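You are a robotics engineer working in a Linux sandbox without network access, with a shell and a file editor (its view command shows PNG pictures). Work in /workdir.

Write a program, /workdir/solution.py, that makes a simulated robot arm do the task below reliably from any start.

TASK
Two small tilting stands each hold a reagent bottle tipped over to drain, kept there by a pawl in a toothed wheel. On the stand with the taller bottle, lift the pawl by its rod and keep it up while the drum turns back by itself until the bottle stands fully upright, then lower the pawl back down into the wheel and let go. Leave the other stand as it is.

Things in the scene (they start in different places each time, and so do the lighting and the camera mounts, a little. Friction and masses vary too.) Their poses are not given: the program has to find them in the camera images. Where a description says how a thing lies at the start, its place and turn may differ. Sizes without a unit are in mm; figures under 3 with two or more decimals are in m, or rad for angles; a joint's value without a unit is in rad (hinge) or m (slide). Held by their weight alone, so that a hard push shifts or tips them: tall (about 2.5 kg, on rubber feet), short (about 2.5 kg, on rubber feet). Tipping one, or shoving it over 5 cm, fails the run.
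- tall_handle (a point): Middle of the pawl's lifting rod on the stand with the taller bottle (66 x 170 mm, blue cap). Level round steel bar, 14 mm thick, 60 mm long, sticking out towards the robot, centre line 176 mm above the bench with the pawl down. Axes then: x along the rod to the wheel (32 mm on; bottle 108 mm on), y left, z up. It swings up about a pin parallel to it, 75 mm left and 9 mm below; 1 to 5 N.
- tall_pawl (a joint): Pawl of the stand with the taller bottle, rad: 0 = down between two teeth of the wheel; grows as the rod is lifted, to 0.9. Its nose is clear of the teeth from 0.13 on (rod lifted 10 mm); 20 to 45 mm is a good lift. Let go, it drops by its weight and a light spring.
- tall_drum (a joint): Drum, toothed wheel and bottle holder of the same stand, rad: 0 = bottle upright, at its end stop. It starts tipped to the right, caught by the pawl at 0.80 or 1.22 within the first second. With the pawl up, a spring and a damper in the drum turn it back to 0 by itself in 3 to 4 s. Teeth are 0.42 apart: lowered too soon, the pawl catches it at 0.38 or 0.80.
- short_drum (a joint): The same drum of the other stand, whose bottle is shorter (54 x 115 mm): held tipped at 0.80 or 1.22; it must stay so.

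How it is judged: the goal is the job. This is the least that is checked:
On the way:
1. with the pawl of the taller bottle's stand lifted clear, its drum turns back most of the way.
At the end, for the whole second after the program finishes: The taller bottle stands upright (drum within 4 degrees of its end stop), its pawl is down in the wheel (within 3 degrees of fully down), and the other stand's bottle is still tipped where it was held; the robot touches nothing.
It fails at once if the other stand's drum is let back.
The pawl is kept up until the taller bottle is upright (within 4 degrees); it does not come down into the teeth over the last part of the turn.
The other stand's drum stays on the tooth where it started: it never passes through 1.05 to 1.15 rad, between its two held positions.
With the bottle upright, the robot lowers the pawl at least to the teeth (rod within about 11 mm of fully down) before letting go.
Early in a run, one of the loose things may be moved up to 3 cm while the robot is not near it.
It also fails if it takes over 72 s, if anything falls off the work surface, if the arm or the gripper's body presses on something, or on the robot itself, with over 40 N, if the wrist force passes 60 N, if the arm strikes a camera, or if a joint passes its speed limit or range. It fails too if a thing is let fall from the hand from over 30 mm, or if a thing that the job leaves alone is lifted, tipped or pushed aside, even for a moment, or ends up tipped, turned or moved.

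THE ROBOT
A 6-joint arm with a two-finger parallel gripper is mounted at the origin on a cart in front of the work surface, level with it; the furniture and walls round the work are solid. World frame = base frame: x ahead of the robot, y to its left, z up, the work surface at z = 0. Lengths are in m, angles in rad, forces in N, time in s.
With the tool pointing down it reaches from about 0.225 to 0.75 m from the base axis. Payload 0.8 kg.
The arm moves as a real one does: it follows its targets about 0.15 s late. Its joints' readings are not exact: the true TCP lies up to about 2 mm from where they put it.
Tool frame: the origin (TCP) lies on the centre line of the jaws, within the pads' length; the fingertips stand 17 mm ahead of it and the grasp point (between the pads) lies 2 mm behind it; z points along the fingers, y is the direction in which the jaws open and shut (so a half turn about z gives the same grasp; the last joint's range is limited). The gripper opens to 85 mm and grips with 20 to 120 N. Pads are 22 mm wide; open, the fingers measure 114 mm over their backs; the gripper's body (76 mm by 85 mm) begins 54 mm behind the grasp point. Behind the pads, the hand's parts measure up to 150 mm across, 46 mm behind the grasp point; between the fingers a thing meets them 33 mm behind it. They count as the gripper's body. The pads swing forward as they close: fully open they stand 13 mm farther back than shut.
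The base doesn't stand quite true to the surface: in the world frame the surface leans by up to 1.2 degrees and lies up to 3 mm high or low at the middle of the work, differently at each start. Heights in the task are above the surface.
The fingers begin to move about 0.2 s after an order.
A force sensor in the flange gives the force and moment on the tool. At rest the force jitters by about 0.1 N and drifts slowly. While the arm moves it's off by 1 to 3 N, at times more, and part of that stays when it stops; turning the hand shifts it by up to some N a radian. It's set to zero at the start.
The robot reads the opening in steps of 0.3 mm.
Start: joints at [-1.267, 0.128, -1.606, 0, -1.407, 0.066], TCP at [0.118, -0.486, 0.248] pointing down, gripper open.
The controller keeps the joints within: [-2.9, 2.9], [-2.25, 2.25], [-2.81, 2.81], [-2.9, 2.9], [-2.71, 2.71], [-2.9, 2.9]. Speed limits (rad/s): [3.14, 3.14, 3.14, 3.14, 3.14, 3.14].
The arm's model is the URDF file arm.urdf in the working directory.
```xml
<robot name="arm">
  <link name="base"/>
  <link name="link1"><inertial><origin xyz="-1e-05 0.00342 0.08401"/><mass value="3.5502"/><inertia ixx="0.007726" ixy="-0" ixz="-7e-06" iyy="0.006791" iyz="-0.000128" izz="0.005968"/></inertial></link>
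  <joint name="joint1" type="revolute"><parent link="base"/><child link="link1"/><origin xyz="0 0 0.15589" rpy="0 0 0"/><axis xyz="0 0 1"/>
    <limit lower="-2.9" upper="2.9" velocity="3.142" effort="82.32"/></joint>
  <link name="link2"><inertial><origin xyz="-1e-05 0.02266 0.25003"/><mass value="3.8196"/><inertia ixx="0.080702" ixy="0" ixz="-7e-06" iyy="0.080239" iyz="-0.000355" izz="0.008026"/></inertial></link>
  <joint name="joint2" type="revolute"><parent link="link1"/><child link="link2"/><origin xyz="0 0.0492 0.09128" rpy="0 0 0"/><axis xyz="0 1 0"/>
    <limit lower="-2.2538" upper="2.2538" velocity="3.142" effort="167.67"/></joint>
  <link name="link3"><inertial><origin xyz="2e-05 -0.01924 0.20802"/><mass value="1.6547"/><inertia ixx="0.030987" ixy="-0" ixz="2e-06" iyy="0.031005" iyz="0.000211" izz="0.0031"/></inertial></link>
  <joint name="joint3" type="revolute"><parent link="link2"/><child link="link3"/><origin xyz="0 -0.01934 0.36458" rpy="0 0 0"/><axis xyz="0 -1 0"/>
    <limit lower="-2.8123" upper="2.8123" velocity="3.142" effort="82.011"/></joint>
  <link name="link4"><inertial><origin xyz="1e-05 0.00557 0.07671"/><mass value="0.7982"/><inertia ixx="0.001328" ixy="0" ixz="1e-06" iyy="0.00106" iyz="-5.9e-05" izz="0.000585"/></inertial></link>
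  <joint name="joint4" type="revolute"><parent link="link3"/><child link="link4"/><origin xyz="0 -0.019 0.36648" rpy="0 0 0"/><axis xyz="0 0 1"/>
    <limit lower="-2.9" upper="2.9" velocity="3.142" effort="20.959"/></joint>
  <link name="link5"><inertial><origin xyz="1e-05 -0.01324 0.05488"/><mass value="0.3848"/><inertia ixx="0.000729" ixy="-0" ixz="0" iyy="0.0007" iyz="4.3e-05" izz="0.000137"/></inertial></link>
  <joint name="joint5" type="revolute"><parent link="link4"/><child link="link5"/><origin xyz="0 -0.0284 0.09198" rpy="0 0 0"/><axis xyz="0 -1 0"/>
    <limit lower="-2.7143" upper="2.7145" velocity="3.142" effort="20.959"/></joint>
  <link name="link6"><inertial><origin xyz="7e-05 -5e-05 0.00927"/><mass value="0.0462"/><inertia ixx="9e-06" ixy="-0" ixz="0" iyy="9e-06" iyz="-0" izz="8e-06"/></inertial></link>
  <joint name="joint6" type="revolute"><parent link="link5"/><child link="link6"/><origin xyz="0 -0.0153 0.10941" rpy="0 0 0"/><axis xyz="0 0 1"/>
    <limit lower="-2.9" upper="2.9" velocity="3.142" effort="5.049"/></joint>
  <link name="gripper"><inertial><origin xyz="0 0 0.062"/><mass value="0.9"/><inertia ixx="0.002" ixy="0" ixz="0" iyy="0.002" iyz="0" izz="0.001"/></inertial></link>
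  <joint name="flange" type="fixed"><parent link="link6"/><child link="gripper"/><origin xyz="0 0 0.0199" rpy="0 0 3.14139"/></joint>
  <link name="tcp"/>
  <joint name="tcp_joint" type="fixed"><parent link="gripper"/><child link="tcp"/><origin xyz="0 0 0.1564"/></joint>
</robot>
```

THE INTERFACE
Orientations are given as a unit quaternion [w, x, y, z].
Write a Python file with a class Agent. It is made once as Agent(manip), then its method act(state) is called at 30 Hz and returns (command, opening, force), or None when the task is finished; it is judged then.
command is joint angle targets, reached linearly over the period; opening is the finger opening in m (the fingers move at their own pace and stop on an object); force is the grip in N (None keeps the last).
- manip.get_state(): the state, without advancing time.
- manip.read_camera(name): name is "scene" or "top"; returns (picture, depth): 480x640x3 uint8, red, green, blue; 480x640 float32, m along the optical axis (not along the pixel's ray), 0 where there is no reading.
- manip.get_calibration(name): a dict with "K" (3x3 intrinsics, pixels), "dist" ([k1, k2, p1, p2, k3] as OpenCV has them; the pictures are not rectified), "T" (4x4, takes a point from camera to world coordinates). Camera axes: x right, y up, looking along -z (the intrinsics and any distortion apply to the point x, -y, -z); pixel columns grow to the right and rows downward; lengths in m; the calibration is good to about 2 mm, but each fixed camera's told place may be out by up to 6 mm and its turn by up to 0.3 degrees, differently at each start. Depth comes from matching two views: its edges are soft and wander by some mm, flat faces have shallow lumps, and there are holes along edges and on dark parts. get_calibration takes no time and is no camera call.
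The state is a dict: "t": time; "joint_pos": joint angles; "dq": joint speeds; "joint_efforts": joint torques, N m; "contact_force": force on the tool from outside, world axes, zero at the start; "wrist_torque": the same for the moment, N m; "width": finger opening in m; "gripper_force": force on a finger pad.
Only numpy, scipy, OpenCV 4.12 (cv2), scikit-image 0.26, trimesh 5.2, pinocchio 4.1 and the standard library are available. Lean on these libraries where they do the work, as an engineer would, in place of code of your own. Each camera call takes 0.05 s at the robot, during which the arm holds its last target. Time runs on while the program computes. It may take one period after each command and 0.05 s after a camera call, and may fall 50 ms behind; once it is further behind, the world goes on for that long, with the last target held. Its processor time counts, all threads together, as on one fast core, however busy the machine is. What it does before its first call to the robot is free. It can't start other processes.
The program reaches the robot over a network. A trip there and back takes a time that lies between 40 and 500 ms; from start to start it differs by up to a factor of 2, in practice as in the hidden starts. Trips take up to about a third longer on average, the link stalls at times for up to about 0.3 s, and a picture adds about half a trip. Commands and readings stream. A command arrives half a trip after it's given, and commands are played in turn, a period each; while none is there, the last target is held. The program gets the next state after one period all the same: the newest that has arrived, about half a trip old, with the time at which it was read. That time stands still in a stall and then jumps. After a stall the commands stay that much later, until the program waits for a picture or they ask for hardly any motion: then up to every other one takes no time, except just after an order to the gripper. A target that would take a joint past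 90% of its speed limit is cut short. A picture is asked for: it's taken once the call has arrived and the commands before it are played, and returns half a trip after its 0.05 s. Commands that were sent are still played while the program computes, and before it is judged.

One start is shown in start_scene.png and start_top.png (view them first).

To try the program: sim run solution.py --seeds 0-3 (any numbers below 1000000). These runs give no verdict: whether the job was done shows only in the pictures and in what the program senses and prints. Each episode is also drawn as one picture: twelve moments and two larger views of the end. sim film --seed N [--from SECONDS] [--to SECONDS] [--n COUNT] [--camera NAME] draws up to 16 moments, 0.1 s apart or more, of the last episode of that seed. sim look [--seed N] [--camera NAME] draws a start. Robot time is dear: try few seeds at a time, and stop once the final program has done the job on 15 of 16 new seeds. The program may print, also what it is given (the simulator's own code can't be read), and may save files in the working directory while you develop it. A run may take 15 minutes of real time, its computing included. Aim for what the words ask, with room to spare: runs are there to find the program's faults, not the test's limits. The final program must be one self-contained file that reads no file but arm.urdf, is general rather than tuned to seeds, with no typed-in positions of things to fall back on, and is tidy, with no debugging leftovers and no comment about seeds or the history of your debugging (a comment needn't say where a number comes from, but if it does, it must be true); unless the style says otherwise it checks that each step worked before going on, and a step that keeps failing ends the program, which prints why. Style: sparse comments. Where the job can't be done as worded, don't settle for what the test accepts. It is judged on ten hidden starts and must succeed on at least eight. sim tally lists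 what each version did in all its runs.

View /workdir/start_scene.png

View /workdir/start_top.png

```bash
cd /workdir; ls -la; sim --help; sim run --help; sim look --help; sim film --help; cat arm.urdf | head -50; nproc
```

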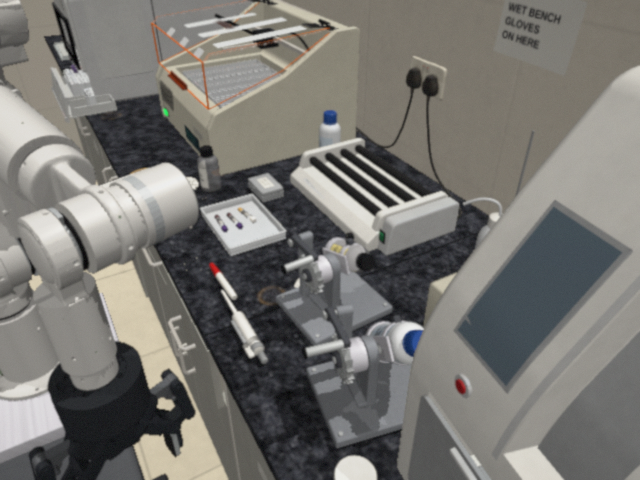

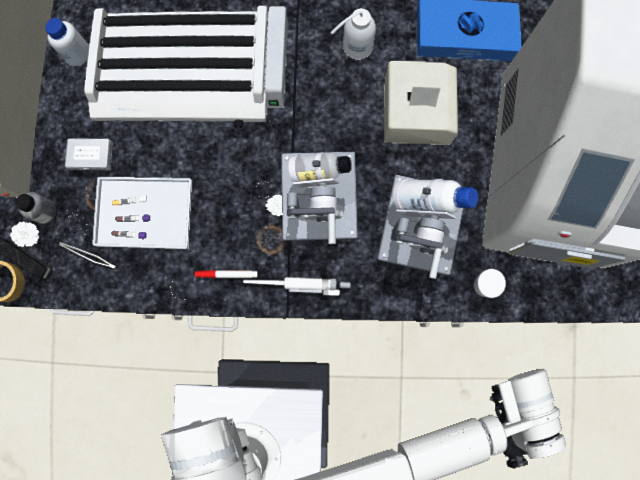

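```text
total 952
drwxr-xr-x  3 agent agent   4096 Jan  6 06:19 .
drwxr-xr-x 23 root  root    4096 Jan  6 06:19 ..
-rw-r--r--  1 agent agent   3029 Jan  1  1970 arm.urdf
drwxr-xr-x  2 agent agent   4096 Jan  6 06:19 pics
-rw-r--r--  1 agent agent 469242 Jan  1  1970 start_scene.png
-rw-r--r--  1 agent agent 486111 Jan  1  1970 start_top.png
usage: sim [-h] {run,look,film,tally} ...

positional arguments:
  {run,look,film,tally}

options:
  -h, --help            show this help message and exit
usage: sim run [-h] [--seeds SEEDS] [--film] program

positional arguments:
  program

options:
  -h, --help     show this help message and exit
  --seeds SEEDS
  --film
usage: sim look [-h] [--seed SEED] [--camera CAMERA]

options:
  -h, --help       show this help message and exit
  --seed SEED
  --camera CAMERA
usage: sim film [-h] [--seed SEED] [--from START] [--to STOP] [--n N]
                [--camera CAMERA]

options:
  -h, --help       show this help message and exit
  --seed SEED
  --from START
  --to STOP
  --n N
  --camera CAMERA
<robot name="arm">
  <link name="base"/>
  <link name="link1"><inertial><origin xyz="-1e-05 0.00342 0.08401"/><mass value="3.5502"/><inertia ixx="0.007726" ixy="-0" ixz="-7e-06" iyy="0.006791" iyz="-0.000128" izz="0.005968"/></inertial></link>
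  <joint name="joint1" type="revolute"><parent link="base"/><child link="link1"/><origin xyz="0 0 0.15589" rpy="0 0 0"/><axis xyz="0 0 1"/>
    <limit lower="-2.9" upper="2.9" velocity="3.142" effort="82.32"/></joint>
  <link name="link2"><inertial><origin xyz="-1e-05 0.02266 0.25003"/><mass value="3.8196"/><inertia ixx="0.080702" ixy="0" ixz="-7e-06" iyy="0.080239" iyz="-0.000355" izz="0.008026"/></inertial></link>
  <joint name="joint2" type="revolute"><parent link="link1"/><child link="link2"/><origin xyz="0 0.0492 0.09128" rpy="0 0 0"/><axis xyz="0 1 0"/>
    <limit lower="-2.2538" upper="2.2538" velocity="3.142" effort="167.67"/></joint>
  <link name="link3"><inertial><origin xyz="2e-05 -0.01924 0.20802"/><mass value="1.6547"/><inertia ixx="0.030987" ixy="-0" ixz="2e-06" iyy="0.031005" iyz="0.000211" izz="0.0031"/></inertial></link>
  <joint name="joint3" type="revolute"><parent link="link2"/><child link="link3"/><origin xyz="0 -0.01934 0.36458" rpy="0 0 0"/><axis xyz="0 -1 0"/>
    <limit lower="-2.8123" upper="2.8123" velocity="3.142" effort="82.011"/></joint>
  <link name="link4"><inertial><origin xyz="1e-05 0.00557 0.07671"/><mass value="0.7982"/><inertia ixx="0.001328" ixy="0" ixz="1e-06" iyy="0.00106" iyz="-5.9e-05" izz="0.000585"/></inertial></link>
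  <joint name="joint4" type="revolute"><parent link="link3"/><child link="link4"/><origin xyz="0 -0.019 0.36648" rpy="0 0 0"/><axis xyz="0 0 1"/>
    <limit lower="-2.9" upper="2.9" velocity="3.142" effort="20.959"/></joint>
  <link name="link5"><inertial><origin xyz="1e-05 -0.01324 0.05488"/><mass value="0.3848"/><inertia ixx="0.000729" ixy="-0" ixz="0" iyy="0.0007" iyz="4.3e-05" izz="0.000137"/></inertial></link>
  <joint name="joint5" type="revolute"><parent link="link4"/><child link="link5"/><origin xyz="0 -0.0284 0.09198" rpy="0 0 0"/><axis xyz="0 -1 0"/>
    <limit lower="-2.7143" upper="2.7145" velocity="3.142" effort="20.959"/></joint>
  <link name="link6"><inertial><origin xyz="7e-05 -5e-05 0.00927"/><mass value="0.0462"/><inertia ixx="9e-06" ixy="-0" ixz="0" iyy="9e-06" iyz="-0" izz="8e-06"/></inertial></link>
  <joint name="joint6" type="revolute"><parent link="link5"/><child link="link6"/><origin xyz="0 -0.0153 0.10941" rpy="0 0 0"/><axis xyz="0 0 1"/>
    <limit lower="-2.9" upper="2.9" velocity="3.142" effort="5.049"/></joint>
  <link name="gripper"><inertial><origin xyz="0 0 0.062"/><mass value="0.9"/><inertia ixx="0.002" ixy="0" ixz="0" iyy="0.002" iyz="0" izz="0.001"/></inertial></link>
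  <joint name="flange" type="fixed"><parent link="link6"/><child link="gripper"/><origin xyz="0 0 0.0199" rpy="0 0 3.14139"/></joint>
  <link name="tcp"/>
  <joint name="tcp_joint" type="fixed"><parent link="gripper"/><child link="tcp"/><origin xyz="0 0 0.1564"/></joint>
</robot>4
```

```bash
cd /workdir; mkdir -p data; cat > cap.py <<'E'
import numpy as np, time, os, pickle
class Agent:
    def __init__(s,m):
        s.m=m; s.n=0; s.d={'states':[]}
    def act(s,st):
        s.n+=1
        s.d['states'].append(st)
        if s.n==1: s.q=np.array(st['joint_pos'])
        if s.n==35:
            for k in range(2):
              for c in('top','scene'):
                s.d[c,k]=s.m.read_camera(c); s.d[c]=s.m.get_calibration(c)
        if s.n==37:
            f='data/cap_%d.pkl'%len(os.listdir('data'))
            pickle.dump(s.d,open(f,'wb')); print(f,st,s.d['top'],s.d['scene'])
            return None
        return s.q,0.085,None
E
sim run cap.py --seeds 0-0; ls -R . | head -30
```

```text
seed 0: ran (5.43 s)
  peaks (forces smoothed over 0.04 s; joint_speed as a share of its limit): {'wrist_N': 0.03, 'joint_speed': 0.0}
  printed:
    data/cap_0.pkl {'t': 3.625, 'joint_pos': array([-1.26729988e+00,  1.28215932e-01, -1.60732749e+00,  1.18842115e-04,
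           -1.40697525e+00,  6.58692472e-02]), 'dq': array([ 1.18676817e-04, -3.52313934e-05,  2.32443986e-04,  1.67741003e-04,
           -5.62174849e-04, -7.48836082e-04]), 'joint_efforts': array([ -0.28887894, -17.36923406,  12.39284253,  -0.4476091 ,
             0.01752196,  -0.07124533]), 'contact_force': array([ 0.29444292,  0.08026673, -0.26321572]), 'wrist_torque': array([-0.00118781, -0.0037004 , -0.00189072]), 'gripper_force': 0.0, 'width': 0.085067} {'K': array([[711.41919248,   0.        , 324.17718853],
           [  0.        , 711.41919248, 231.3752295 ],
           [  0.        ,   0.        ,   1.        ]]), 'dist': array([-0.25987552,  0.        ,  0.        ,  0.        ,  0.        ]), 'T': array([[ 2.62618497e-03,  9.89405367e-01, -1.45155512e-01,
             3.04489092e-01],
           [-9.99956146e-01,  1.29338831e-03, -9.27546225e-03,
            -1.41554278e-01],
           [-8.98944969e-03,  1.45173505e-01,  9.89365374e-01,
             1.50048252e+00],
           [ 0.00000000e+00,  0.00000000e+00,  0.00000000e+00,
             1.00000000e+00]])} {'K': array([[517.77353915,   0.        , 309.02539534],
           [  0.        , 517.77353915, 238.01376366],
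           [  0.        ,   0.        ,   1.        ]]), 'dist': array([0.0449478, 0.       , 0.       , 0.       , 0.       ]), 'T': array([[ 0.90089899,  0.27149859, -0.33862888,  0.15639032],
           [-0.43283114,  0.50406535, -0.74737897, -0.84783787],
           [-0.03222125,  0.81988209,  0.57162501,  0.72710567],
           [ 0.        ,  0.        ,  0.        ,  1.        ]])}
seed 0 drawn, picture: /workdir/pics/film_1_0.png
1 run
.:
arm.urdf
cap.py
data
pics
start_scene.png
start_top.png

./data:
cap_0.pkl

./pics:
film_1_0.png
```

```bash
cd /workdir; sim run cap.py --seeds 1-5 | grep -v '^   '; cat > viz.py <<'E'
import pickle,numpy as np,cv2,sys
def cloud(dep,cal):
    v,u=np.mgrid[:480,:640]
    n=cv2.undistortPointsIter(np.stack([u,v],-1).reshape(-1,1,2).astype(np.float64),cal['K'],cal['dist'],None,None,(3,20,1e-9)).reshape(480,640,2)
    p=np.stack([n[...,0]*dep,-n[...,1]*dep,-dep],-1)
    return p@cal['T'][:3,:3].T+cal['T'][:3,3]
if __name__=='__main__':
  rows=[];r2=[]
  for i in range(6):
    d=pickle.load(open(f'data/cap_{i}.pkl','rb'))
    rows.append(d['top',0][0][...,::-1]); r2.append(d['scene',0][0][...,::-1])
    print([round(s['t'],2) for s in d['states'][-5:]])
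  for n,r in(('a',rows),('b',r2)):
    cv2.imwrite(n+'.png',np.vstack([np.hstack(r[:3]),np.hstack(r[3:])]))
E
python3 viz.py
```

View /workdir/a.png

View /workdir/b.png

View /workdir/pics/film_1_0.png

```text
seed 1: ran (4.73 s)
  peaks (forces smoothed over 0.04 s; joint_speed as a share of its limit): {'wrist_N': 0.03, 'joint_speed': 0.0}
  printed:
seed 2: ran (5.57 s)
  peaks (forces smoothed over 0.04 s; joint_speed as a share of its limit): {'wrist_N': 0.02, 'joint_speed': 0.0}
  printed:
seed 3: ran (4.38 s, 0.07 s of it while the program computed)
  peaks (forces smoothed over 0.04 s; joint_speed as a share of its limit): {'wrist_N': 0.02, 'joint_speed': 0.0}
  printed:
seed 4: ran (5.17 s)
  peaks (forces smoothed over 0.04 s; joint_speed as a share of its limit): {'wrist_N': 0.03, 'joint_speed': 0.0}
  printed:
seed 5: ran (5.65 s)
  peaks (forces smoothed over 0.04 s; joint_speed as a share of its limit): {'wrist_N': 0.05, 'joint_speed': 0.0}
  printed:
seed 1 drawn, picture: /workdir/pics/film_6_1.png
seed 2 drawn, picture: /workdir/pics/film_6_2.png
seed 3 drawn, picture: /workdir/pics/film_6_3.png
seed 4 drawn, picture: /workdir/pics/film_6_4.png
seed 5 drawn, picture: /workdir/pics/film_6_5.png
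5 run
[0.82, 0.84, 0.88, 3.6, 3.62]
[0.94, 0.97, 1.01, 2.77, 2.8]
[0.88, 0.88, 0.92, 3.05, 3.06]
[0.85, 0.88, 0.9, 3.76, 3.81]
[0.88, 0.92, 0.93, 3.43, 3.47]
[0.83, 0.87, 0.9, 3.85, 3.86]
```

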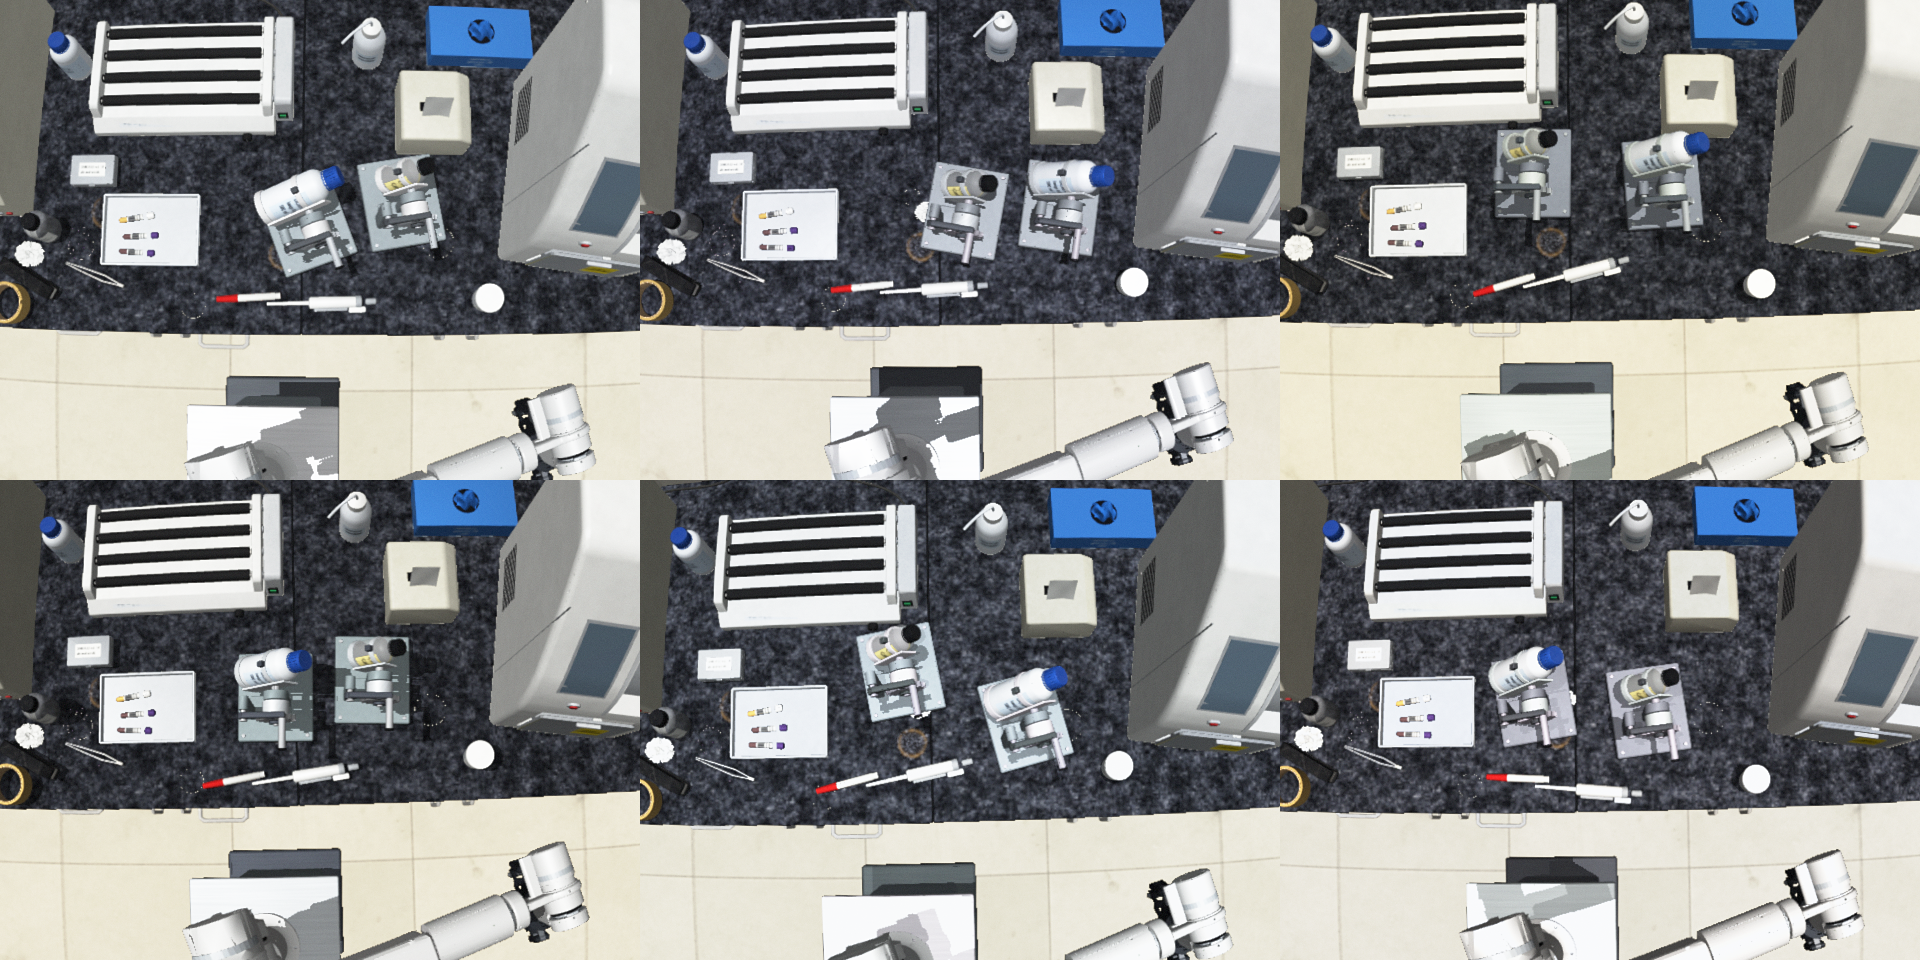

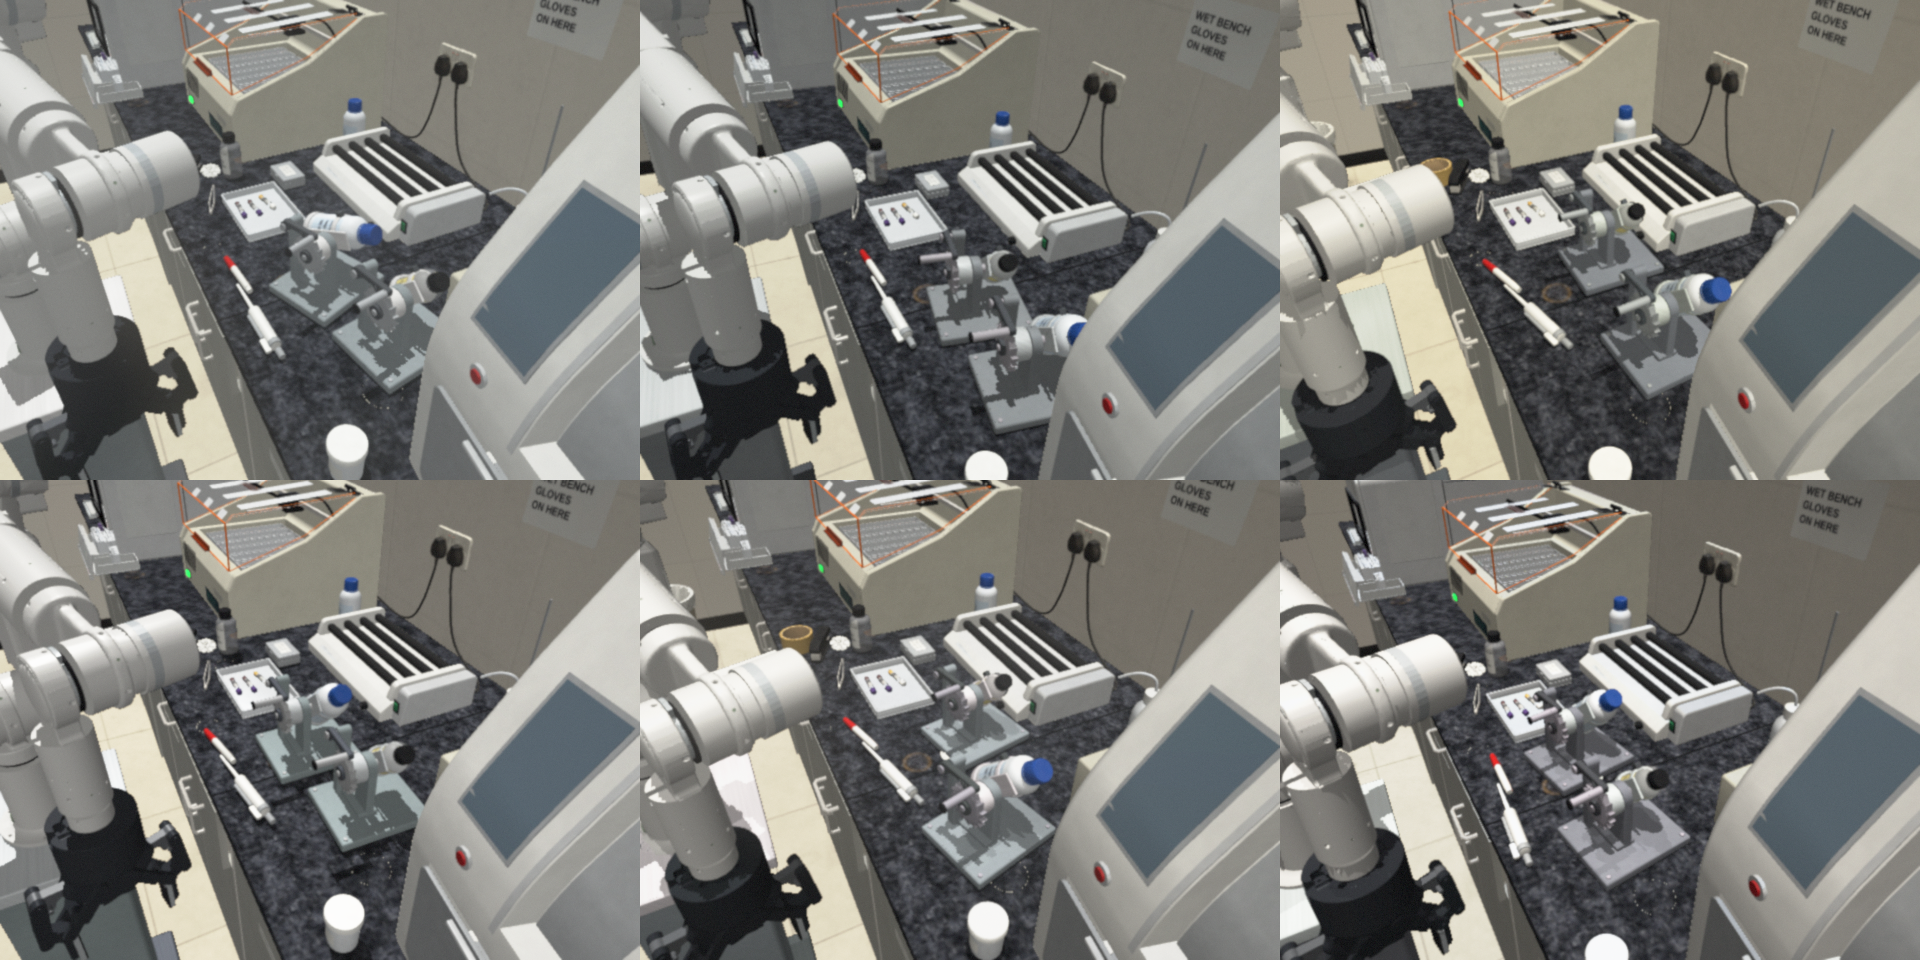

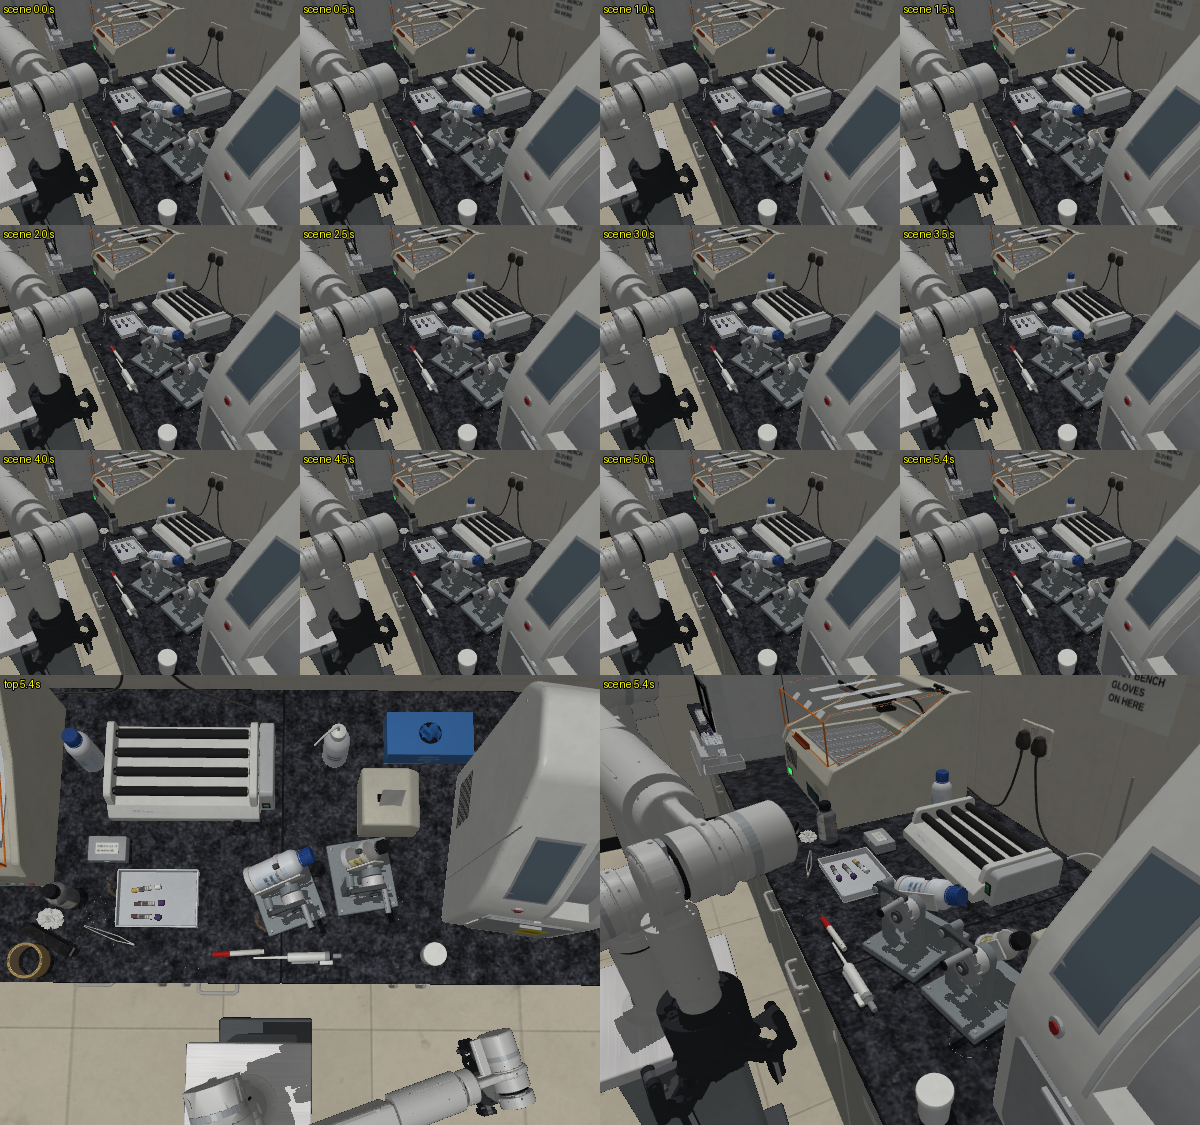

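```bash
cd /workdir; cat > viz2.py <<'E'
from viz import *
rows=[]
for i in range(6):
    d=pickle.load(open(f'data/cap_{i}.pkl','rb'))
    im,dep=d['top',0];P=cloud(dep,d['top'])
    hsv=cv2.cvtColor(im,cv2.COLOR_RGB2HSV)
    m=(hsv[...,0]>100)&(hsv[...,0]<125)&(hsv[...,1]>130)&(hsv[...,2]>50)&(dep>0)
    n,l,s,c=cv2.connectedComponentsWithStats(m.astype(np.uint8))
    for k in range(1,n):
        if s[k,4]>50:
            p=np.median(P[l==k],0);print(i,s[k,4],c[k].round(),p.round(3))
            if 200<c[k][0]<500 and c[k][1]>110: u,v=c[k].astype(int)
    sl=np.s_[v-30:v+110,u-100:u+40]
    h=cv2.applyColorMap(np.clip(P[...,2]/0.25*255,0,255).astype(np.uint8),cv2.COLORMAP_TURBO);h[dep==0]=0
    rows.append(np.vstack([cv2.resize(im[sl][...,::-1],None,fx=4,fy=4,interpolation=cv2.INTER_CUBIC),cv2.resize(h[sl],None,fx=4,fy=4,interpolation=cv2.INTER_NEAREST)]))
cv2.imwrite('a.png',np.hstack(rows[:3]));cv2.imwrite('b.png',np.hstack(rows[3:]))
E
python3 viz2.py
```

View /workdir/a.png

View /workdir/b.png

```text
0 5862 [477.  36.] [ 0.947 -0.461  0.072]
0 280 [59. 42.] [0.899 0.428 0.174]
0 344 [332. 177.] [ 0.603 -0.144  0.177]
1 5551 [469.  27.] [ 0.944 -0.465  0.073]
1 305 [54. 42.] [0.892 0.429 0.168]
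1 322 [461. 176.] [ 0.578 -0.405  0.184]
2 4890 [462.  24.] [ 0.931 -0.455  0.05 ]
2 286 [41. 36.] [0.896 0.447 0.143]
2 383 [417. 144.] [ 0.632 -0.325  0.172]
3 5553 [463.  27.] [ 0.947 -0.46   0.072]
3 215 [52. 48.] [0.897 0.431 0.17 ]
3 402 [299. 180.] [ 0.579 -0.097  0.193]
4 5931 [460.  38.] [ 0.943 -0.463  0.045]
4 223 [41. 60.] [0.894 0.438 0.144]
4 277 [413. 197.] [ 0.567 -0.318  0.171]
5 5569 [463.  36.] [ 0.941 -0.462  0.059]
5 231 [54. 51.] [0.891 0.426 0.17 ]
5 330 [270. 178.] [ 0.594 -0.043  0.183]
```

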